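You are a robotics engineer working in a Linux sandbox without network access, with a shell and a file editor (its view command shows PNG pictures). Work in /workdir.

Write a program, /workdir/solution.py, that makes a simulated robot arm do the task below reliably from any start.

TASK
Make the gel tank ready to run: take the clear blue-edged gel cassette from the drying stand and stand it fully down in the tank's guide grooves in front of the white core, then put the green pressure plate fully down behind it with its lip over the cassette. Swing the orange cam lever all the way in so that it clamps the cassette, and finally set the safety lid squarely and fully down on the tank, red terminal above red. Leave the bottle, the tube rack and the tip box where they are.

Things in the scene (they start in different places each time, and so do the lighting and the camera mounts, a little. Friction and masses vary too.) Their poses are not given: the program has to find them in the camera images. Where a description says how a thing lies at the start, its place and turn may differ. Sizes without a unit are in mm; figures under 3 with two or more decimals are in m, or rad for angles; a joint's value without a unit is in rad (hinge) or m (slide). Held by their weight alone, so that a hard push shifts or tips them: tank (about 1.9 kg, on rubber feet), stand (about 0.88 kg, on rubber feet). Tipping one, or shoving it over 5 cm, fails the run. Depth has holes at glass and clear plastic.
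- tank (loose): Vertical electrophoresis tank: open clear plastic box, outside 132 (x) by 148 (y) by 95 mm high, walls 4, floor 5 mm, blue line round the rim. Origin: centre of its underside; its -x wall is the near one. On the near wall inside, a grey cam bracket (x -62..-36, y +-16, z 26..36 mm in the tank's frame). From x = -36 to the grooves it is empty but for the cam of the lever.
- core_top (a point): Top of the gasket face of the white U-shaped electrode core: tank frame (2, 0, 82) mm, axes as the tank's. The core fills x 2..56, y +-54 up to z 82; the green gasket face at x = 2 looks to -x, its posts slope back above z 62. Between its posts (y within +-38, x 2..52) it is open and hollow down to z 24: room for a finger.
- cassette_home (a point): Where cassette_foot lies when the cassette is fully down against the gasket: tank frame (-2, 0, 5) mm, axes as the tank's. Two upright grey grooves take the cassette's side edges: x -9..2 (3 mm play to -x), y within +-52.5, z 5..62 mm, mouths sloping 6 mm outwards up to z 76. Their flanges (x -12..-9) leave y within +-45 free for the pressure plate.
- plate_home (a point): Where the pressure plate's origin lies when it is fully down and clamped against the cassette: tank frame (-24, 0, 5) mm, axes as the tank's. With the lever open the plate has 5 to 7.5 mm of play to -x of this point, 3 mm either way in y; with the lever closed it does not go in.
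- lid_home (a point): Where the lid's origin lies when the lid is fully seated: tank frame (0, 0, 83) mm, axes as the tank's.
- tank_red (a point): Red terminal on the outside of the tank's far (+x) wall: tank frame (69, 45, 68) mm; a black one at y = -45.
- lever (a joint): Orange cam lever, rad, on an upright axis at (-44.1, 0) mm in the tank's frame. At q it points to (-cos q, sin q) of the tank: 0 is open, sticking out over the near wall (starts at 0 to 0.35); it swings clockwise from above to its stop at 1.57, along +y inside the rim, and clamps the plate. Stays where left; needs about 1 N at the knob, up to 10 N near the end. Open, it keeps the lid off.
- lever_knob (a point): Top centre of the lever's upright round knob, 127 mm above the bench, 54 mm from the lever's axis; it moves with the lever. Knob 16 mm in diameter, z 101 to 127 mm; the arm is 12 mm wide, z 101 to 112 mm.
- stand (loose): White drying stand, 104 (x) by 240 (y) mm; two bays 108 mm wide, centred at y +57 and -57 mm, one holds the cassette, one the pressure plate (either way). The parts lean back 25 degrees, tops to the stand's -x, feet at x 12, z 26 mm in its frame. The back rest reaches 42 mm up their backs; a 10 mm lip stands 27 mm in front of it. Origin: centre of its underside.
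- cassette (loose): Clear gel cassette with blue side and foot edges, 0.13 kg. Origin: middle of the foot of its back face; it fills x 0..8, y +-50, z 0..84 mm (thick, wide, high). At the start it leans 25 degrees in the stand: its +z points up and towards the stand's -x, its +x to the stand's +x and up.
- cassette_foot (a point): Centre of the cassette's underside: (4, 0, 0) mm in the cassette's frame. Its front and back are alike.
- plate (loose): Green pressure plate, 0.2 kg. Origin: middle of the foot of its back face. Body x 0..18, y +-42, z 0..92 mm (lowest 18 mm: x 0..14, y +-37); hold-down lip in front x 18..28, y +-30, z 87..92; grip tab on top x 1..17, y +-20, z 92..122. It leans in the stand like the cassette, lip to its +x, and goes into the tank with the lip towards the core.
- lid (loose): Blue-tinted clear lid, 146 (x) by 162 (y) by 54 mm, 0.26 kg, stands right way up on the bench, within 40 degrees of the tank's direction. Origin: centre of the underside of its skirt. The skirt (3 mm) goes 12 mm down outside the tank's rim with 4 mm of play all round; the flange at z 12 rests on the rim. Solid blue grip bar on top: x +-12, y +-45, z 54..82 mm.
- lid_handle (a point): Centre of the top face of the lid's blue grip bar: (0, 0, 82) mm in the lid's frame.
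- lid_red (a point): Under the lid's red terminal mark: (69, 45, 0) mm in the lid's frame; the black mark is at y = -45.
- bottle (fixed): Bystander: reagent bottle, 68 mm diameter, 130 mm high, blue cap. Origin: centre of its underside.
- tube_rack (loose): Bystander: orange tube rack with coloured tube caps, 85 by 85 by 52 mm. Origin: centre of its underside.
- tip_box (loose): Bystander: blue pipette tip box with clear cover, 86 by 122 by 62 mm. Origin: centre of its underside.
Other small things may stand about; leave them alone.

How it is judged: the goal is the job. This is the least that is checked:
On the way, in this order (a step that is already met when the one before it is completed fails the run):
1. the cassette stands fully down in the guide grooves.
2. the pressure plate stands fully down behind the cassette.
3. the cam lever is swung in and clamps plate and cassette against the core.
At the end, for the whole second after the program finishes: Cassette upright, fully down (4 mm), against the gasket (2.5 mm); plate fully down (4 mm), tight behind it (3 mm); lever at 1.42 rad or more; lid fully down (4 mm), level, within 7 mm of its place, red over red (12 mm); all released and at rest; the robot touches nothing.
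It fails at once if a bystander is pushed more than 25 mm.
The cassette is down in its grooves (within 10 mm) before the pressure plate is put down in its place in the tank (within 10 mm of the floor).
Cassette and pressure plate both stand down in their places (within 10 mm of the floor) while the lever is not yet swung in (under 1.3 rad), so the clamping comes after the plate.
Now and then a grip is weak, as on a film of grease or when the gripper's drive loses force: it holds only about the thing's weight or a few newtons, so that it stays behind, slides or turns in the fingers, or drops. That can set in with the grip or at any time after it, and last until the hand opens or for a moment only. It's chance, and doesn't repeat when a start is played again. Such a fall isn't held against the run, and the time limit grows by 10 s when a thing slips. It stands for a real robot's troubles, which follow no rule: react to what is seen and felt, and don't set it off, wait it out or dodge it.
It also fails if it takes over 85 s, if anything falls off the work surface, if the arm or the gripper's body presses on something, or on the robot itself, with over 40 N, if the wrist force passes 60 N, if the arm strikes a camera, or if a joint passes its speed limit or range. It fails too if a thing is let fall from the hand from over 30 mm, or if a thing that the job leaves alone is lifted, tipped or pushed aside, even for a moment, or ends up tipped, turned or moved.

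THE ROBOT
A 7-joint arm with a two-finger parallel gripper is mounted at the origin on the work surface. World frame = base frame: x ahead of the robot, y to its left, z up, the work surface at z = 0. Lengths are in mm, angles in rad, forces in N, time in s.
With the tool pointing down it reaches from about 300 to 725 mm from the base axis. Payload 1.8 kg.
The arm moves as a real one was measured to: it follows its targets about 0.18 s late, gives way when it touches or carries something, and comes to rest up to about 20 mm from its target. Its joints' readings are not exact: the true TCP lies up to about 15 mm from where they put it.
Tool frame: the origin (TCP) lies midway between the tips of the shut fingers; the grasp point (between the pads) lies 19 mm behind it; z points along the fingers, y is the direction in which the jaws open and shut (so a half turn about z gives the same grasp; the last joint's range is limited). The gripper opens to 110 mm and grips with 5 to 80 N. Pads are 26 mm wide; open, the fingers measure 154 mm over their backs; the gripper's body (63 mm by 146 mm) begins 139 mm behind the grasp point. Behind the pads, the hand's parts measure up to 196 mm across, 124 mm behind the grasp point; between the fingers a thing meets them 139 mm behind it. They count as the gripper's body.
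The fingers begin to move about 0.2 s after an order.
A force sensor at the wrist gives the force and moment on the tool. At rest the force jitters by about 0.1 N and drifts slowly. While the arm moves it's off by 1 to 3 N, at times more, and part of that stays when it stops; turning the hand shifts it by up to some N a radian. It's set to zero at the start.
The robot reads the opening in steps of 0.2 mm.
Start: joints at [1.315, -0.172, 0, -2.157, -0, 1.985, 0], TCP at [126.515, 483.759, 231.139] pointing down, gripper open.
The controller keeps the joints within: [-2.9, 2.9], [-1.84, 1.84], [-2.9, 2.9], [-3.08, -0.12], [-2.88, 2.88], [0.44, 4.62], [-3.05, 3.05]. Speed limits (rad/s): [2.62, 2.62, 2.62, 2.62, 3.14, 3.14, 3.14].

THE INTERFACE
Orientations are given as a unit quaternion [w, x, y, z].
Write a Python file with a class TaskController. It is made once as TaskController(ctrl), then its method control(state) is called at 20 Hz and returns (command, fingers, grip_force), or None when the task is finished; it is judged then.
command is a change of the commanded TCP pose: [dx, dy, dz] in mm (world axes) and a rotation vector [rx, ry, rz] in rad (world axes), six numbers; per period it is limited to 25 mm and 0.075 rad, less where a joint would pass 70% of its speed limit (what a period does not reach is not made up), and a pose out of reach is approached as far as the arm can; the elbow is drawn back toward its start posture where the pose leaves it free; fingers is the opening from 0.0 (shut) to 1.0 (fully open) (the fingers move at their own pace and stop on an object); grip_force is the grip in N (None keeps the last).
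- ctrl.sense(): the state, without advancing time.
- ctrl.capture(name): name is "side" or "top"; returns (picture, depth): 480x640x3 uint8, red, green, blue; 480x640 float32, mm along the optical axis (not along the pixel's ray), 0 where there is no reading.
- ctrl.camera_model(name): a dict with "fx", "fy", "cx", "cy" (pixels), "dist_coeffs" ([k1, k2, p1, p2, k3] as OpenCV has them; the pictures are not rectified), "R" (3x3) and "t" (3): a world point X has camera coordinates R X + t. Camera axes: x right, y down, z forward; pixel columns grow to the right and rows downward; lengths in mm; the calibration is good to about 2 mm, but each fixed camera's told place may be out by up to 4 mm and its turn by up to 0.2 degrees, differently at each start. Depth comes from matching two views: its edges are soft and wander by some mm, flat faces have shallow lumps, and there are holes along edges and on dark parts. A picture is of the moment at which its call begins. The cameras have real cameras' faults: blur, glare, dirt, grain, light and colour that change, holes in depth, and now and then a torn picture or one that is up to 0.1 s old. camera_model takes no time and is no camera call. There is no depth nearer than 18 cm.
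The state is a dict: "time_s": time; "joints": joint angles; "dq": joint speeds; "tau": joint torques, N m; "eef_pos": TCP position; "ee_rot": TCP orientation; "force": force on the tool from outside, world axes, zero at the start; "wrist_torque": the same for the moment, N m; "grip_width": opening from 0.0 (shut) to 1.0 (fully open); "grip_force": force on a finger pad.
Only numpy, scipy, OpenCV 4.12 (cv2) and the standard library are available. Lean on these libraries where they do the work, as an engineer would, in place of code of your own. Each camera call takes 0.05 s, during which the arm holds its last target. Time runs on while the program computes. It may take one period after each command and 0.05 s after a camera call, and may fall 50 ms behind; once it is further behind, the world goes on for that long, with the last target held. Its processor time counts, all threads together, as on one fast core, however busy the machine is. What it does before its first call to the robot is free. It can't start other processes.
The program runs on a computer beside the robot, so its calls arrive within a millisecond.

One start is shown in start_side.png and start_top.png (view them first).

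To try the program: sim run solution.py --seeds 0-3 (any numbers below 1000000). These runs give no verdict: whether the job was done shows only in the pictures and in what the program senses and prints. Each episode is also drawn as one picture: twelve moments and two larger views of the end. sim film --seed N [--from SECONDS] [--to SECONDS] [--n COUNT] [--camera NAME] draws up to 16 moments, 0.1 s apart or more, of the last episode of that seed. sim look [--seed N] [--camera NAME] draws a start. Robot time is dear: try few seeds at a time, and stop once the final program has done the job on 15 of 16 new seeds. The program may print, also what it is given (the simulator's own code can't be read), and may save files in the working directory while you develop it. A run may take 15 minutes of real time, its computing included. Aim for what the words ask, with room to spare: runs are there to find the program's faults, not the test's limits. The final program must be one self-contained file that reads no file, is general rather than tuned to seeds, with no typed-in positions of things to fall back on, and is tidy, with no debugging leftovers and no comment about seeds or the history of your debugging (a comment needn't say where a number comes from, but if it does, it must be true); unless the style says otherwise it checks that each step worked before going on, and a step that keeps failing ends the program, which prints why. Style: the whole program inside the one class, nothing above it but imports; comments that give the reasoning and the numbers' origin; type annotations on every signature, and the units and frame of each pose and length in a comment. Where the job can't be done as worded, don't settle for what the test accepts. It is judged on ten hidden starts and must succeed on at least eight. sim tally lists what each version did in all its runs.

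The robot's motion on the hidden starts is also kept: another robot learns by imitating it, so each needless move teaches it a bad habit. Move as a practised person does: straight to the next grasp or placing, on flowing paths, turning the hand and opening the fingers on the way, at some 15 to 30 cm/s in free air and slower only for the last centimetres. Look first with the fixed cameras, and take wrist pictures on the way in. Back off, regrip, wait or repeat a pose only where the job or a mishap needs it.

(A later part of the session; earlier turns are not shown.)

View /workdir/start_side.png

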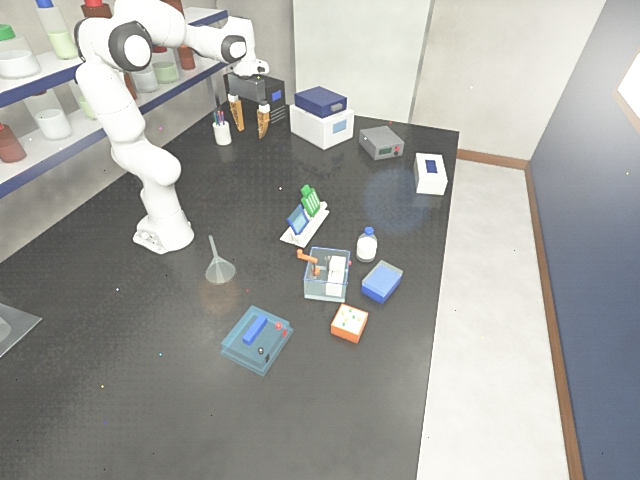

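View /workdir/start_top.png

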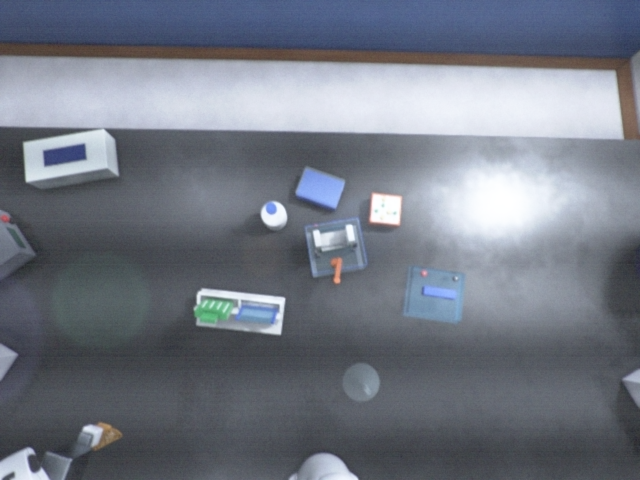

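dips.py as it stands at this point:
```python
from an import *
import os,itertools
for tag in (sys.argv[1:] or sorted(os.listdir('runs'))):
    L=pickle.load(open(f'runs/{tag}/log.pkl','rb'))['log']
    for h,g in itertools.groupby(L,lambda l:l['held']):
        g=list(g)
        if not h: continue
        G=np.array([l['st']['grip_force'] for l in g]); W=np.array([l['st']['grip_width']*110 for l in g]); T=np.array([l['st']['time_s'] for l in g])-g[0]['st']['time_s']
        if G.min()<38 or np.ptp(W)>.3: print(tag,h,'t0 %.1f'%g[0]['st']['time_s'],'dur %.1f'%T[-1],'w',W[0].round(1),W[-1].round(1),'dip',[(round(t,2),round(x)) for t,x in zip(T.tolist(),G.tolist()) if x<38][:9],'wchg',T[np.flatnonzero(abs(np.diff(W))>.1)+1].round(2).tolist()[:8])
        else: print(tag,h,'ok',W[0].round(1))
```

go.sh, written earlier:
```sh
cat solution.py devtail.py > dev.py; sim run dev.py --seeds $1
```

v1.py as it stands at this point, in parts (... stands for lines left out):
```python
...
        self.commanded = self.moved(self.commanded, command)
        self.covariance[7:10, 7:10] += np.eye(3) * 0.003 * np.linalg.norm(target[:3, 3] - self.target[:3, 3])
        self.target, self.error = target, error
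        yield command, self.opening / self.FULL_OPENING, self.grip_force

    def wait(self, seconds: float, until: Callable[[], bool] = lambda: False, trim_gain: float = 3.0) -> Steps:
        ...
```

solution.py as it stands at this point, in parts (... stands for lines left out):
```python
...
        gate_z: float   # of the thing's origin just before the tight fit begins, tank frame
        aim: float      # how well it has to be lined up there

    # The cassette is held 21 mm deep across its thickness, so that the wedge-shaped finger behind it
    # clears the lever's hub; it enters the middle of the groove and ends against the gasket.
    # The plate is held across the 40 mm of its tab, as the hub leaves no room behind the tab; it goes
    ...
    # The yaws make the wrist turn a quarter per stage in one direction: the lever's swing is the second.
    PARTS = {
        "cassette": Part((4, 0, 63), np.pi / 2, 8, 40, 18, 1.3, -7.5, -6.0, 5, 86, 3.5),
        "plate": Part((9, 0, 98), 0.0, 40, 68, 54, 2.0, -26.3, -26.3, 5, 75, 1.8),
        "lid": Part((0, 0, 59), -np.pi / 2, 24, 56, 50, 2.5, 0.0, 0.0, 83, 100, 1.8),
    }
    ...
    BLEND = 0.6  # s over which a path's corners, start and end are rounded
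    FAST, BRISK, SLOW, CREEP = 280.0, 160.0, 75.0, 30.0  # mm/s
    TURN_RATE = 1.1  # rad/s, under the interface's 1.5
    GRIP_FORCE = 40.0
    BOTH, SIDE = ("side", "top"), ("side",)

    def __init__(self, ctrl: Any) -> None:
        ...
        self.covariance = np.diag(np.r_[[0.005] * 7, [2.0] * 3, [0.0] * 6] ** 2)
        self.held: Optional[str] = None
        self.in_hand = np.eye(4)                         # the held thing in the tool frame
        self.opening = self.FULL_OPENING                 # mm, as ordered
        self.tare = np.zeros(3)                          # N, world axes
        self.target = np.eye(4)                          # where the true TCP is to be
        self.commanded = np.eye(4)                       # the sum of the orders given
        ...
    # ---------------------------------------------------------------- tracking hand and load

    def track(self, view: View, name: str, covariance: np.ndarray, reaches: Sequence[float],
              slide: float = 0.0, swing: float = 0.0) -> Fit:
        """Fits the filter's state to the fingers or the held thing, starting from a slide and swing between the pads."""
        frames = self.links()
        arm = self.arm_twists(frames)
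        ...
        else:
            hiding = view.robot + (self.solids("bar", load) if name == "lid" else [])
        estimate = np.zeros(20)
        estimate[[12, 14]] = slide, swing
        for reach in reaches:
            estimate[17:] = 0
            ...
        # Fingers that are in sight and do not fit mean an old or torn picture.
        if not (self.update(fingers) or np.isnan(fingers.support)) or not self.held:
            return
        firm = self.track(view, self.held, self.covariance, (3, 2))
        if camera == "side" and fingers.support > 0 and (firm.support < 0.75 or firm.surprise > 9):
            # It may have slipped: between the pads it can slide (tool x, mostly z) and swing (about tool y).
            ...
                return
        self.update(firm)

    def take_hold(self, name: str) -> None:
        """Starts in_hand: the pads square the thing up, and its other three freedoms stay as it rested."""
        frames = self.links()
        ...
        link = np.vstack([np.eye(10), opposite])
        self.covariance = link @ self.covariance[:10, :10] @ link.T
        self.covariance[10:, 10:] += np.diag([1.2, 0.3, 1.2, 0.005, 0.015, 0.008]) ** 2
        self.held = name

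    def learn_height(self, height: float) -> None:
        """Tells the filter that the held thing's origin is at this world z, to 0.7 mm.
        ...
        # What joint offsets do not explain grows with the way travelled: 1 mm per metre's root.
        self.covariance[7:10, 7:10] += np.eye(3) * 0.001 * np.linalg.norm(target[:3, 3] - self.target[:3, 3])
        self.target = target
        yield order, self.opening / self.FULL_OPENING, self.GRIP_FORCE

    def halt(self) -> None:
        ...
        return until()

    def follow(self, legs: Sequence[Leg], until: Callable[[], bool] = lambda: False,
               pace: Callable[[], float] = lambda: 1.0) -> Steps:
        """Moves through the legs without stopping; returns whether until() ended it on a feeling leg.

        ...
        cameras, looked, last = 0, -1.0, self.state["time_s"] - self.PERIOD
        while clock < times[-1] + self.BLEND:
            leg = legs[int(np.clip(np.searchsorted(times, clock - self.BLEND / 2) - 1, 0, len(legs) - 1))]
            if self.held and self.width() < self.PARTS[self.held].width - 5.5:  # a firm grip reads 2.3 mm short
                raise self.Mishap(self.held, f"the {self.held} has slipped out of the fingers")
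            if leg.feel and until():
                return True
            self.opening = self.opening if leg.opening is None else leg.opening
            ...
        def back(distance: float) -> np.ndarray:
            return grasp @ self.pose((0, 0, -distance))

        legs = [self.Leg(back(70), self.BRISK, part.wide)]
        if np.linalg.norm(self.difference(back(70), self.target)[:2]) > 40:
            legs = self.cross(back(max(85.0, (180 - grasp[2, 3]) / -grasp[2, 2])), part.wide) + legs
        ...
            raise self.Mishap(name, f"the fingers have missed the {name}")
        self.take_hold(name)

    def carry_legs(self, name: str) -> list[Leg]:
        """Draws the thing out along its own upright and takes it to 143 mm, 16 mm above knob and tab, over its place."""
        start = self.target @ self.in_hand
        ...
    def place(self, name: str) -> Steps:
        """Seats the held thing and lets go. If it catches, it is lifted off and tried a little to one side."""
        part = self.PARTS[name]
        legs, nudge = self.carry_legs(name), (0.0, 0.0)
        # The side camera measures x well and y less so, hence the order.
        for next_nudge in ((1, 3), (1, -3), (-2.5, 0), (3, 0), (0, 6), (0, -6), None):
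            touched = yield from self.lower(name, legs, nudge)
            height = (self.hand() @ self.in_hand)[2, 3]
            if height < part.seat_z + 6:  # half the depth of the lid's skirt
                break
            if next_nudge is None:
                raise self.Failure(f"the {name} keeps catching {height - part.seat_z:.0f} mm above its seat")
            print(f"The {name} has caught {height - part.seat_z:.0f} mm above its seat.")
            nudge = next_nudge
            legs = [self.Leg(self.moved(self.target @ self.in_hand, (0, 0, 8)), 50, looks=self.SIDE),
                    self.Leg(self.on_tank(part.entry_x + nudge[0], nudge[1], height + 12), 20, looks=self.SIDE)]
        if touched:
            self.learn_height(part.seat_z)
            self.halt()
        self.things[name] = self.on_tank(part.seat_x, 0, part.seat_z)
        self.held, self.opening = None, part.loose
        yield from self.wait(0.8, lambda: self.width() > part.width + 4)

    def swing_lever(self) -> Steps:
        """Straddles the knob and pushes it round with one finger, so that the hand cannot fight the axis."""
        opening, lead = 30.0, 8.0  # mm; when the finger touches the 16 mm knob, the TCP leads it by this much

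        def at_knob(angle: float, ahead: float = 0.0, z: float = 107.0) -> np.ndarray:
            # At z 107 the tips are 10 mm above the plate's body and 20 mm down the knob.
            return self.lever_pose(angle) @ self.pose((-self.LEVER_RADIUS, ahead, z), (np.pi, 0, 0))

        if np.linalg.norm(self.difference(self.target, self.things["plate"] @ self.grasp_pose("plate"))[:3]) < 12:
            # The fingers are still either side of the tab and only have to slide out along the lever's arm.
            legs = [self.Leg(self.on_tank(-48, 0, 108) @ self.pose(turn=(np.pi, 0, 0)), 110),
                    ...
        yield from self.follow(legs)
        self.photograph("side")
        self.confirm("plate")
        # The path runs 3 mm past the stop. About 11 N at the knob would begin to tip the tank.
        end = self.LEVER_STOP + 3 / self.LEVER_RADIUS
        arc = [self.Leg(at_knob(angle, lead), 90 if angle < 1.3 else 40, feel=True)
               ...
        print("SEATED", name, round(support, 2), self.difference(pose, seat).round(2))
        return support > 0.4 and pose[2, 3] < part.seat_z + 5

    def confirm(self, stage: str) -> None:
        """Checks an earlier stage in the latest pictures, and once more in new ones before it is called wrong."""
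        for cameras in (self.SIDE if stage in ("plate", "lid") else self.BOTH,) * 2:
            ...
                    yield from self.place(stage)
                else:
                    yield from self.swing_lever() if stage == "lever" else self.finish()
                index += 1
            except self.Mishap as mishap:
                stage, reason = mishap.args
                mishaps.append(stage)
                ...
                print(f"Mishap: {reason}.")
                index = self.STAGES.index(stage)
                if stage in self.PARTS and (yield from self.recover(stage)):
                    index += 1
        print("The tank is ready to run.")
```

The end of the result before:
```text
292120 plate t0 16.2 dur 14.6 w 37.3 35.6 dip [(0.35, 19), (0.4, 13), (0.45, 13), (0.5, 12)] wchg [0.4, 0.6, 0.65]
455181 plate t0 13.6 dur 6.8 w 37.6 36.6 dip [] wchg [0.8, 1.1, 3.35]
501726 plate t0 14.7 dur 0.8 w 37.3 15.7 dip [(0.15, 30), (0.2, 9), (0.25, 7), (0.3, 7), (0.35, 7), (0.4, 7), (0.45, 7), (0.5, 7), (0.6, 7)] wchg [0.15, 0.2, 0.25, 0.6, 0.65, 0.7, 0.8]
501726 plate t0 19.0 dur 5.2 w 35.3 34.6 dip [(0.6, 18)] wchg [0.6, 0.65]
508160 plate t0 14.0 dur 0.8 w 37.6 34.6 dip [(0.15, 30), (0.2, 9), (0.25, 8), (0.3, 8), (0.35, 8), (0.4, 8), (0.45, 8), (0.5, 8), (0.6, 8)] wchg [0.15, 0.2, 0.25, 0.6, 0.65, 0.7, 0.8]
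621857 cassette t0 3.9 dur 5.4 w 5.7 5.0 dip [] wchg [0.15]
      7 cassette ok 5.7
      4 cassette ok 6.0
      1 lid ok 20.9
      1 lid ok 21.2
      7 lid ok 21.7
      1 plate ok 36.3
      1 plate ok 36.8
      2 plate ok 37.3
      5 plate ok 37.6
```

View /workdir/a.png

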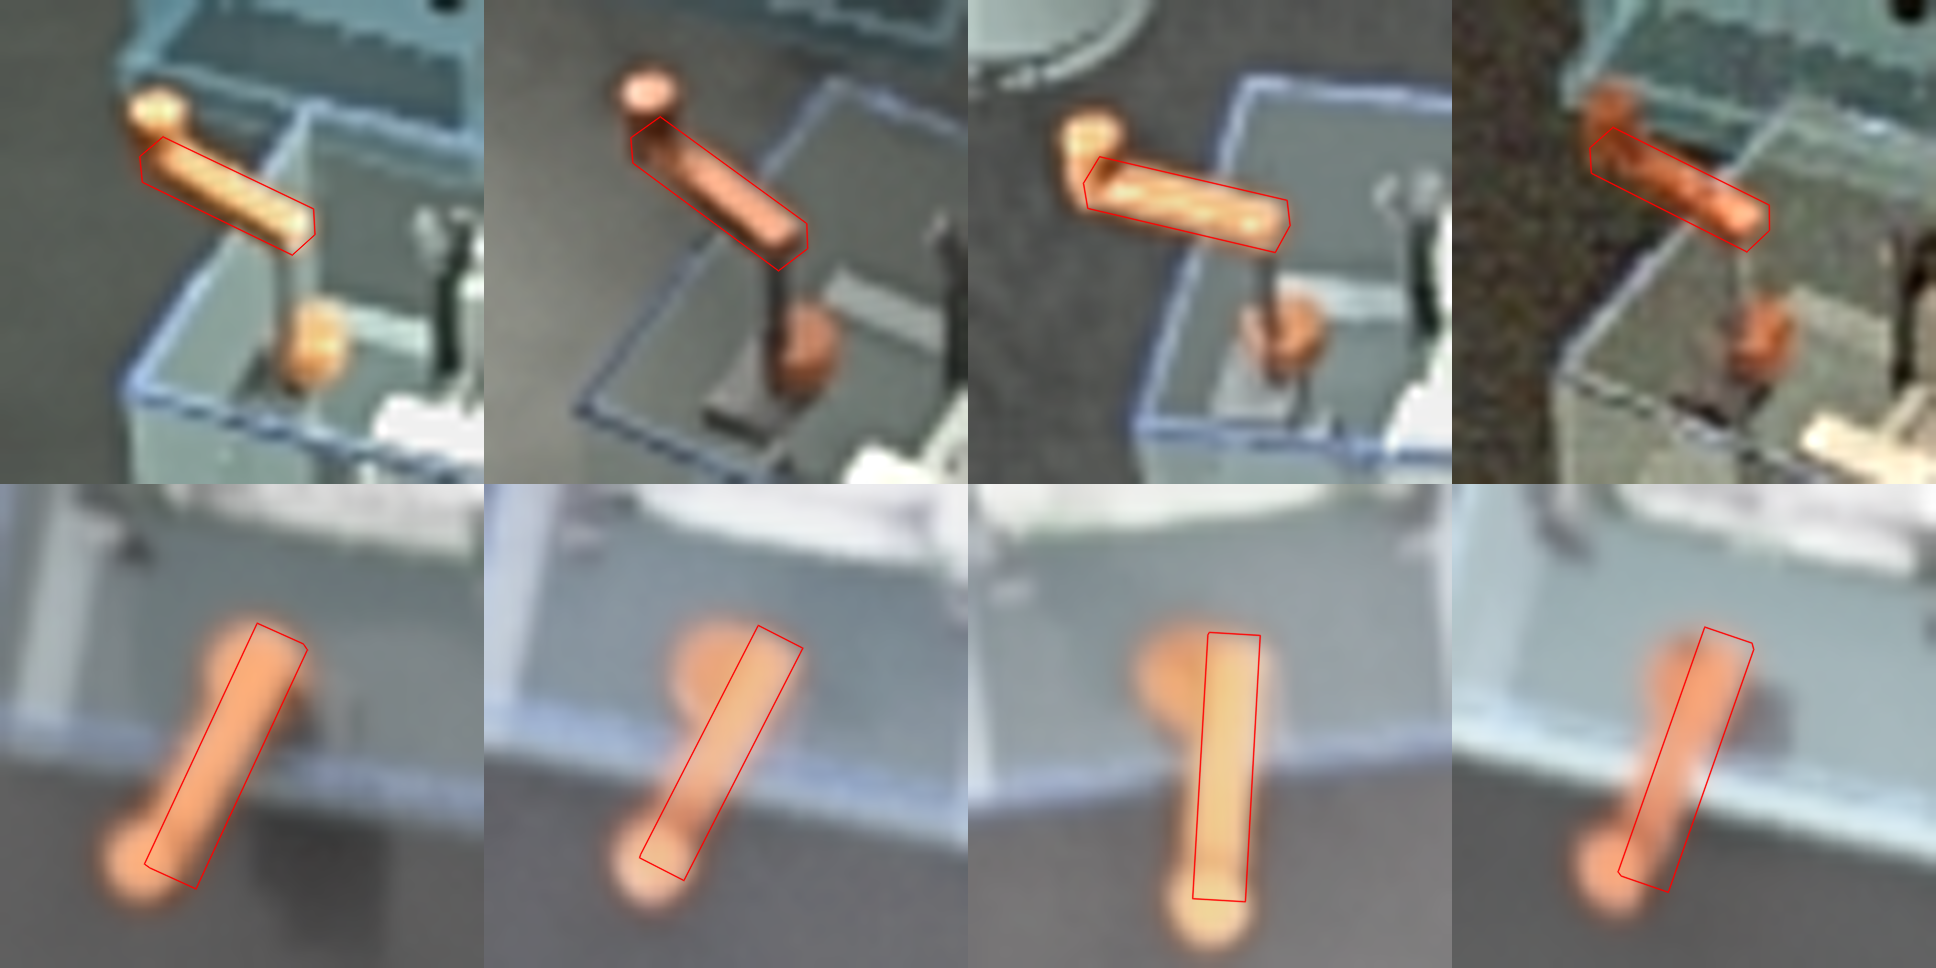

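```bash
cd /workdir; python3 - <<'E'
s=open('solution.py').read()
def rep(a,b,n=1):
    global s
    assert s.count(a)>=1,a
    s=s.replace(a,b)
def between(a,b,new):
    global s
    i=s.index(a); j=s.index(b,i); s=s[:i]+new+s[j:]
between("    # The cassette is held 21","    PARTS = {",'''    # All three are gripped across their x, so that the pads fix the direction with the least play and a
    # slip can only slide them. Depths and openings let the wedge-shaped near finger clear the lever's hub.
    # The cassette enters the middle of its groove, above the core's top (z 82), and ends against the gasket.
    # The plate goes down the middle of its 5 mm of play; its shoulders (z 18) pass the cassette's top at 71.
    # The last grasp's yaw is the one in which the lever's swing leaves the hand.
''')
rep('Part((9, 0, 98), 0.0, 40, 68, 54, 2.0, -26.3, -26.3, 5, 75, 1.8)','Part((9, 0, 98), np.pi / 2, 16, 48, 21, 2.0, -26.8, -26.8, 5, 75, 1.5)')
rep('    GRIP_FORCE = 40.0\n','    GRIP_FORCE, TIGHT_GRIP = 40.0, 70.0\n')
rep('''        self.opening = self.FULL_OPENING                 # mm, as ordered
''','''        self.gripped_width = 0.0                         # mm, when the grip last was steady
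        self.slipped = False                             # a slip was felt and is not yet measured
        self.unchecked: Optional[str] = None             # a stage that is done but not yet seen to be
        self.opening = self.FULL_OPENING                 # mm, as ordered
        self.grip_force = self.GRIP_FORCE                # N, as ordered
''')
rep("self.opening / self.FULL_OPENING, self.GRIP_FORCE","self.opening / self.FULL_OPENING, self.grip_force")
between("        firm = self.track(view, self.held","    def take_hold",'''        fit = self.track(view, self.held, self.covariance, (3, 2))
        if camera == "side" and fingers.support > 0 and (self.slipped or fit.support < 0.6):
            # Between the pads a thing can slide (tool z, a little x) and swing (about tool y).
            loose = self.covariance + np.diag(np.r_[[0] * 10, 1, 0, 8, 0, 0.1, 0] ** 2)
            wide = max((self.track(view, self.held, loose, (5, 3, 2), slide) for slide in (-8, 0, 8, 16)),
                       key=lambda candidate: np.nan_to_num(candidate.support))
            if (self.slipped or wide.support > fit.support + 0.25) and self.update(wide):
                self.slipped = False
                return
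        self.update(fit)

    def mind_grip(self) -> None:
        """Feels for a failing grip: the pad force drops, or the pads sink in as less of the thing is between them."""
        name, force = self.held, self.state["grip_force"]
        if force < 1 and self.width() < self.PARTS[name].width - 4:
            raise self.Mishap(name, f"the {name} has slipped out of the fingers")
        weak = force < 0.5 * self.GRIP_FORCE
        if weak and np.linalg.norm(self.difference(self.hand() @ self.in_hand, self.things[name])[:3]) < 15:
            raise self.Mishap(name, f"the grip on the {name} is weak")
        if weak or abs(self.width() - self.gripped_width) > 0.9:
            if self.grip_force < self.TIGHT_GRIP:
                print(f"The {name} is slipping; gripping harder.")
                self.in_hand = self.pose((0, 0, 6)) @ self.in_hand  # until it is seen, reckon that it hangs lower
                self.covariance[12, 12] += 6.0 ** 2
            self.grip_force, self.gripped_width, self.slipped = self.TIGHT_GRIP, self.width(), True

''')
rep("              slide: float = 0.0, swing: float = 0.0) -> Fit:","              slide: float = 0.0) -> Fit:")
rep("starting from a slide and swing between the pads","starting from a slide (mm) along the fingers")
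rep("estimate[[12, 14]] = slide, swing","estimate[12] = slide")
rep("        self.held = name\n","        self.held, self.gripped_width, self.slipped = name, self.width(), False\n")
between("            if self.held and self.width() <","            if leg.feel and until()","            if self.held and minding:\n                self.mind_grip()\n")
rep("pace: Callable[[], float] = lambda: 1.0) -> Steps:","pace: Callable[[], float] = lambda: 1.0, minding: bool = True) -> Steps:")
between("        legs = [self.Leg(back(70), self.BRISK","    def carry_legs",'''        legs = [self.Leg(grasp, self.SLOW, feel=True)]
        away = self.apply(np.linalg.inv(grasp), self.target[:3, 3])  # the TCP, seen from the grasp
        if np.linalg.norm(away) > 30:
            legs = [self.Leg(back(70), self.BRISK, part.wide), self.Leg(back(28), self.SLOW, looks=self.BOTH)] + legs
        if np.linalg.norm(away[:2]) > 40:
            legs = self.cross(back(max(85.0, (180 - grasp[2, 3]) / -grasp[2, 2])), part.wide) + legs
        if (yield from self.follow(legs, lambda: self.force() @ grasp[:3, 2] < -8)):
            self.halt()
            raise self.Mishap(name, f"a finger has landed on the {name}")
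        self.confirm()
        self.opening, self.grip_force = 0.0, self.GRIP_FORCE
        yield from self.wait(0.25, trim_gain=3.5)  # the arm arrives while the fingers start
        yield from self.wait(0.5, lambda: self.state["grip_force"] > 0.9 * self.GRIP_FORCE)
        if abs(self.width() - part.width) > 5.5:  # a firm grip reads about 2.3 mm short
            raise self.Mishap(name, f"the fingers have missed the {name}")
        self.take_hold(name)

''')
between("        legs, nudge = self.carry_legs(name)","    def swing_lever",'''        legs, nudge = self.carry_legs(name), (0.0, 0.0)
        # A catch holds the lid 12 mm up and the others 40 mm or more.
        seated_below = part.seat_z + (6 if name == "lid" else 22)
        # The side camera measures x well and y less so, hence the order.
        for attempt, next_nudge in enumerate(((0, 3.5), (0, -3.5), (0, 0), (-2.5, 0), (2.5, 0), (0, 7), (0, -7), None)):
            touched = yield from self.lower(name, legs, nudge)
            height = (self.hand() @ self.in_hand)[2, 3]
            if height < seated_below:
                break
            if next_nudge is None:
                raise self.Failure(f"the {name} keeps catching {height - part.seat_z:.0f} mm above its seat")
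            print(f"The {name} has caught {height - part.seat_z:.0f} mm above its seat.")
            nudge = next_nudge
            # Where two nudges have not helped, or it caught high up, it may have shifted: take it out and look.
            self.slipped = attempt == 2 or height > 80
            clear = 135 if self.slipped else height + 10
            legs = [self.Leg(self.moved(self.target @ self.in_hand, (0, 0, clear - height - 2)), self.SLOW),
                    self.Leg(self.on_tank(part.entry_x + nudge[0], nudge[1], clear), 20)]
        if touched:
            self.learn_height(part.seat_z)
            self.halt()
        self.held, self.opening = None, part.loose
        yield from self.wait(0.8, lambda: self.width() > part.width + 2)

''')
between("        if np.linalg.norm(self.difference(self.target, self.things[\"plate\"]","        # The path runs 3 mm",'''        yield from self.follow([self.rise(142), self.Leg(at_knob(self.lever, z=142), self.BRISK, opening),  # 15 mm above the tab
                                self.Leg(at_knob(self.lever, z=130), 50, looks=self.SIDE), self.Leg(at_knob(self.lever), self.SLOW)])
        self.confirm()
''')
between("    def confirm(","    def run(",'''    def confirm(self) -> None:
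        """Checks the last stage in the pictures taken since, and once more in new ones before it is called wrong."""
        stage, self.unchecked = self.unchecked, None
        if stage is None:
            return
        cameras = self.SIDE if stage in ("plate", "lid") else self.BOTH  # the arm is still over the tank
        for second_look in (False, True):
            views = [self.photograph(camera, 2) if second_look else self.views[camera] for camera in cameras]
            if self.lever_closed(views) if stage == "lever" else self.seated(stage, views):
                return
        raise self.Mishap(stage, f"the pictures do not show the {stage} in its place")

    def lever_closed(self, views: Sequence[View]) -> bool:
        """Reads the lever's angle anew, and first the tank's pose, as the push may have shifted it."""
        tank, support = self.locate("tank", self.things["tank"], (4, 4, 0, 0, 0, 0.04), views)
        shift = self.solids("tank", tank)[0] - self.solids("tank", self.things["tank"])[0]
        if support > 0.7 and np.abs(shift).max() > 2:  # anything less is the fit's own scatter
            self.things["tank"] = tank
        self.lever = self.read_lever()
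        print("LEVER", round(self.lever, 2), "TANK", round(support, 2), np.abs(shift).max().round(1))
        return self.lever > 1.46

    def finish(self) -> Steps:
        yield from self.follow([self.rise(205)])  # 40 mm above the lid's bar
        self.photograph("side")
        self.confirm()

    def recover(self, name: str) -> Steps:
        """Gets ready to pick the thing again; returns whether it is in its place after all."""
        part = self.PARTS[name]
        if self.held and self.width() > part.width - 4:
            # It has hardly left its rest: put it back and take a fresh grip.
            yield from self.follow([self.Leg(self.things[name], self.SLOW, feel=True)], lambda: self.force()[2] > 6, minding=False)
            self.held, self.opening = None, part.wide
            yield from self.wait(0.8, lambda: self.width() > part.width + 15)
            return False
        self.held, self.opening = None, max(self.opening, part.loose)
        yield from self.follow([self.Leg(self.target @ self.pose((0, 0, -45)), self.SLOW)])
        views = [self.photograph(camera, 2) for camera in self.BOTH]
        if self.seated(name, views):
            return True
        # Fallen back, the lid can have shifted on the bench, the others only along their bays.
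        spread = (10, 10, 0, 0, 0, 0.15) if name == "lid" else (0.5, 8, 0.5, 0.005, 0.01, 0.01)
        pose, support = self.locate(name, self.things[name], spread, views, reaches=(7, 5, 3, 2))
        print("FOUND", round(support, 2), self.difference(pose, self.things[name]).round(2))
        if support < 0.55:
            raise self.Failure(f"the {name} is lost")
        self.things[name] = pose
        return False

''')
rep("                index += 1\n            except","                index, self.unchecked = index + 1, stage\n            except")
open('solution.py','w').write(s)
E
sh go.sh 4-11 | grep -v -e drawn -e printed; python3 dips.py | grep -v ok
```

```text
seed 4: ran (39.76 s, 0.21 s of it while the program computed)
  peaks (forces smoothed over 0.04 s; joint_speed as a share of its limit): {'wrist_N': 7.49, 'joint_speed': 0.37}
      10.3 cassette True [ 1.  -0.1  1.4  0.  -0.2 -0.2] [-1.7 -0.1  6.2] [ 0.02  0.43 -0.02]
    SEATED cassette 0.82 [-1.1   1.73 -0.52 -0.01 -0.   -0.  ]
    Mishap: the grip on the plate is weak.
    Mishap: the grip on the plate is weak.
      24.0 plate True [ 1.8 -1.5 -0.9 -0.2 -0.3  0. ] [-0.8 -1.5  8. ] [-0.33  0.54  0.02]
    SEATED plate 0.9 [ 1.46  0.1  -0.35  0.01  0.01  0.01]
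      29.8 lever 1.57 [-3.2 -0.4  1.5]
    LEVER 1.62 TANK 0.87 0.1
      37.1 lid True [ 0.   1.4  0.7  0.2  0.  -0.2] [-3.1  0.2  9.9] [-0.16  1.07 -0.  ]
    SEATED lid 0.97 [ 0.21  0.97  1.23  0.   -0.01 -0.01]
    The tank is ready to run.
    tag 501726 t=38.3 [  5.   8.   0.  -0.  21. -11.   4.] [-1.4 -0.2 -0.4]
seed 5: ran (37.03 s, 0.23 s of it while the program computed)
  peaks (forces smoothed over 0.04 s; joint_speed as a share of its limit): {'wrist_N': 9.3, 'joint_speed': 0.38}
      9.1 cassette True [ 0.1  0.1 -0.6  0.  -0.  -0.1] [-3.7  0.2  8.9] [-0.16  1.25 -0.02]
    SEATED cassette 0.8 [ 0.58 -0.33 -0.12 -0.   -0.   -0.  ]
      18.4 plate True [ 0.2 -0.1 -0.4  0.  -0.1 -0. ] [-1.7  2.2  9.3] [ 0.68  0.56 -0.01]
    SEATED plate 0.44 [-0.62  0.83  0.88 -0.01  0.    0.  ]
      24.2 lever 1.56 [-5.1 -1.3  0.3]
    LEVER 1.56 TANK 0.93 0.8
    Mishap: the grip on the lid is weak.
      34.3 lid True [ 0.2 -0.2 -0.3  0.  -0.  -0. ] [-1.8 -0.7  6.6] [-0.05  0.69  0.01]
    SEATED lid 0.84 [ 0.65  1.07  0.56 -0.01  0.01  0.01]
    The tank is ready to run.
    tag 455181 t=35.6 [  6.   7.   3.  -1.  21. -11.   0.] [ 0.1 -2.3  2. ]
seed 6: ran (35.19 s, 0.19 s of it while the program computed)
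  peaks (forces smoothed over 0.04 s; joint_speed as a share of its limit): {'wrist_N': 8.12, 'joint_speed': 0.38}
      9.5 cassette True [-0.4  0.2  0.3  0.1 -0.  -0.1] [-4.   0.7  6. ] [-0.18  1.05  0.03]
    SEATED cassette 0.61 [-1.57 -1.66  0.47  0.01  0.   -0.01]
      18.2 plate True [ 1.3 -0.6  0.7 -0.1 -0.2  0. ] [-1.2  1.8  6.1] [ 0.23  0.34 -0.01]
    SEATED plate 1.0 [ 0.01 -1.88 -1.66  0.01  0.01 -0.01]
      24.1 lever 1.56 [-5.6 -0.2  0.3]
    LEVER 1.59 TANK 0.82 0.9
      32.5 lid True [ 0.3 -0.9 -0.  -0.2 -0.  -0.2] [-2.3 -0.   8.6] [ 0.17  0.92 -0.01]
    SEATED lid 0.89 [ 0.67  0.92  1.11 -0.01 -0.   -0.01]
    The tank is ready to run.
    tag 471324 t=33.8 [  7.   9.   2.  -5.  21. -10.  -2.] [ 1.7 -1.1  1.8]
seed 7: ran (33.01 s, 0.21 s of it while the program computed)
  peaks (forces smoothed over 0.04 s; joint_speed as a share of its limit): {'wrist_N': 13.23, 'joint_speed': 0.37}
      11.4 cassette True [ 0.6  0.   0.2 -0.1 -0.2  0. ] [-3.  -1.2  9.3] [-0.12  1.    0.05]
    SEATED cassette 0.82 [-0.19  1.23  0.42 -0.01 -0.01  0.  ]
      21.1 plate True [ 1.7 -0.6 50.3 -0.  -0.2  0. ] [-1.  -0.8  9.2] [-0.03  0.93  0.02]
    The plate has caught 50 mm above its seat.
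      22.1 plate True [-1.9  1.1 51.1 -0.4  0.2 -0. ] [-1.9 -0.9  9.8] [-0.2   0.28 -0.02]
    The plate has caught 51 mm above its seat.
      23.2 plate True [-3.4 -6.3 51.  -0.4  0.4 -0.4] [-2.7 -1.1 13.8] [-0.58  1.02 -0.09]
    The plate has caught 51 mm above its seat.
      26.8 plate True [ 0.  -0.7 50.7 -0.1 -0.  -0.1] [-1.7 -1.7 14.9] [-0.43  0.43  0.03]
    The plate has caught 51 mm above its seat.
      27.8 plate True [-3.5 -1.  51.4 -0.1  0.1 -0. ] [-0.6 -0.9  8.2] [-0.14  0.37  0.03]
    The plate has caught 51 mm above its seat.
      28.9 plate True [-0.6 -1.5 50.6 -0.2  0.4 -0. ] [ 1.1 -1.9 15.6] [-0.48  0.44  0.06]
    The plate has caught 51 mm above its seat.
      30.2 plate True [-3.7  4.8 51.4 -0.2  0.4  0.4] [-0.8 -1.9 15.4] [-0.4   0.66  0.11]
    The plate has caught 51 mm above its seat.
      31.6 plate True [-4.5 -7.2 50.8 -0.1  0.5 -0.1] [-1.9 -2.6 18.5] [-0.8   0.86 -0.06]
    Stopped: the plate keeps catching 51 mm above its seat
    tag 292120 t=31.6 [11.  5.  4. -0. 12. -4. -1.] [-5.1 -0.6 -3.1]
seed 8: ran (34.07 s, 0.22 s of it while the program computed)
  peaks (forces smoothed over 0.04 s; joint_speed as a share of its limit): {'wrist_N': 7.74, 'joint_speed': 0.38}
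      9.3 cassette True [-0.4 -0.3 -0.3 -0.   0.  -0.1] [-4.   1.  14.3] [ 0.14  1.48 -0.05]
    SEATED cassette 0.82 [-1.06 -2.42 -0.37  0.01  0.01 -0.01]
      17.8 plate True [ 0.4  0.1  0.   0.  -0.1 -0.1] [-0.8  0.6  7.5] [-0.13  0.65 -0.02]
    SEATED plate 1.0 [ 0.26  0.18  0.07 -0.    0.01  0.01]
      23.6 lever 1.57 [-2.7 -1.7  0.1]
    LEVER 1.59 TANK 0.86 0.6
      31.4 lid True [ 0.7 -0.8  0.6 -0.2 -0.1 -0.1] [-1.5 -0.2  6.4] [ 0.08  0.59 -0.  ]
    SEATED lid 0.91 [-0.6  -0.78 -0.36 -0.    0.    0.  ]
    The tank is ready to run.
    tag 489350 t=32.6 [ 5.  7.  1. -4. 23. -7. -5.] [ 1.3 -3.  -2.1]
seed 9: ran (36.19 s, 0.19 s of it while the program computed)
  peaks (forces smoothed over 0.04 s; joint_speed as a share of its limit): {'wrist_N': 7.96, 'joint_speed': 0.39}
      9.7 cassette True [ 0.5  1.4  0.5  0.1 -0.1 -0. ] [-2.   4.4 12.6] [ 0.59  0.69 -0.01]
    SEATED cassette 0.67 [ 0.95 -1.97  0.57  0.01 -0.   -0.01]
      19.2 plate True [ 1.3 -1.   0.3 -0.1 -0.2 -0.1] [-0.9  0.2  6. ] [0.08 0.39 0.01]
    SEATED plate 0.62 [ 1.73  1.83  0.91 -0.01  0.    0.  ]
      25.0 lever 1.56 [-4.1 -2.1  0.4]
    LEVER 1.58 TANK 0.89 0.4
      33.5 lid True [ 0.  -1.2 -0.6 -0.2  0.   0. ] [-1.6 -0.3  6.2] [0.15 0.66 0.  ]
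    SEATED lid 0.92 [ 0.04 -0.88 -0.88  0.02  0.01  0.  ]
    The tank is ready to run.
    tag 508160 t=34.8 [  7.   8.   2.  -1.  23. -12.  -2.] [2.4 0.2 3. ]
seed 10: ran (36.0 s, 0.2 s of it while the program computed)
  peaks (forces smoothed over 0.04 s; joint_speed as a share of its limit): {'wrist_N': 7.51, 'joint_speed': 0.48}
      10.3 cassette True [ 0.2 -0.3 -0.9  0.  -0.1 -0.1] [-2.3 -0.7  6. ] [-0.14  0.67  0.04]
    SEATED cassette 0.83 [-1.17 -2.36  0.07  0.01  0.01  0.  ]
      19.8 plate True [ 1.3 -0.8 -0.1 -0.  -0.2 -0.1] [-1.5 -1.3  7.6] [-0.1   0.57  0.  ]
    SEATED plate 0.89 [ 1.02 -0.81 -1.11  0.    0.01 -0.01]
      25.7 lever 1.57 [-3.8  2.8  0.3]
    LEVER 1.59 TANK 0.91 0.8
      33.3 lid True [ 0.3  1.5  0.6  0.3 -0.   0.1] [-2.5  0.6  7.9] [ 0.01  0.82 -0.07]
    SEATED lid 0.97 [0.11 0.98 0.69 0.01 0.   0.01]
    The tank is ready to run.
    tag 780193 t=34.6 [ 7.  7. -0. -4. 22. -6.  1.] [1.2 0.  1.1]
seed 11: ran (34.48 s, 0.18 s of it while the program computed)
  peaks (forces smoothed over 0.04 s; joint_speed as a share of its limit): {'wrist_N': 10.71, 'joint_speed': 0.38}
      9.2 cassette True [-1.4  0.6 -0.5  0.1  0.1 -0. ] [-5.9 -0.5  6.6] [-0.8  1.3  0. ]
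    SEATED cassette 0.53 [-2.77 -2.79 -1.04  0.01 -0.   -0.02]
      18.1 plate True [ 0.1 -0.5  2.8 -0.  -0.  -0.1] [-2.4 -1.4  7.2] [-0.75  0.4   0.02]
    SEATED plate 0.89 [ 0.57 -1.29 -1.25  0.02 -0.    0.  ]
      24.0 lever 1.55 [-5.8  0.4  0. ]
    LEVER 1.64 TANK 0.95 0.7
      31.8 lid True [ 0.9 -0.   0.7  0.  -0.1 -0. ] [-1.8 -0.6  8.3] [ 0.    0.72 -0.01]
    SEATED lid 0.94 [1.89 1.59 0.74 0.   0.   0.  ]
    The tank is ready to run.
    tag 621857 t=33.1 [10.  7.  4. -3. 19. -9. -2.] [-2.3 -3.2 -0.2]
8 run
455181 lid t0 28.0 dur 0.8 w 21.7 22.6 dip [(0.2, 19), (0.25, 15), (0.3, 15), (0.35, 15), (0.4, 15), (0.45, 15), (0.5, 15), (0.55, 15), (0.6, 15)] wchg [0.2, 0.25]
471324 plate t0 13.4 dur 4.8 w 13.7 13.2 dip [] wchg [0.2]
501726 plate t0 14.5 dur 0.8 w 13.7 14.7 dip [(0.2, 18), (0.25, 15), (0.3, 14), (0.35, 14), (0.4, 14), (0.45, 14), (0.5, 14), (0.55, 14), (0.6, 14)] wchg [0.2, 0.25]
501726 plate t0 16.7 dur 0.8 w 13.4 15.2 dip [(0.2, 15), (0.25, 10), (0.3, 10), (0.35, 10), (0.4, 10), (0.45, 10), (0.5, 10), (0.55, 10), (0.6, 10)] wchg [0.2, 0.25]
621857 plate t0 13.3 dur 4.8 w 13.7 12.9 dip [(2.75, 22)] wchg [2.7, 2.75, 2.8]
```

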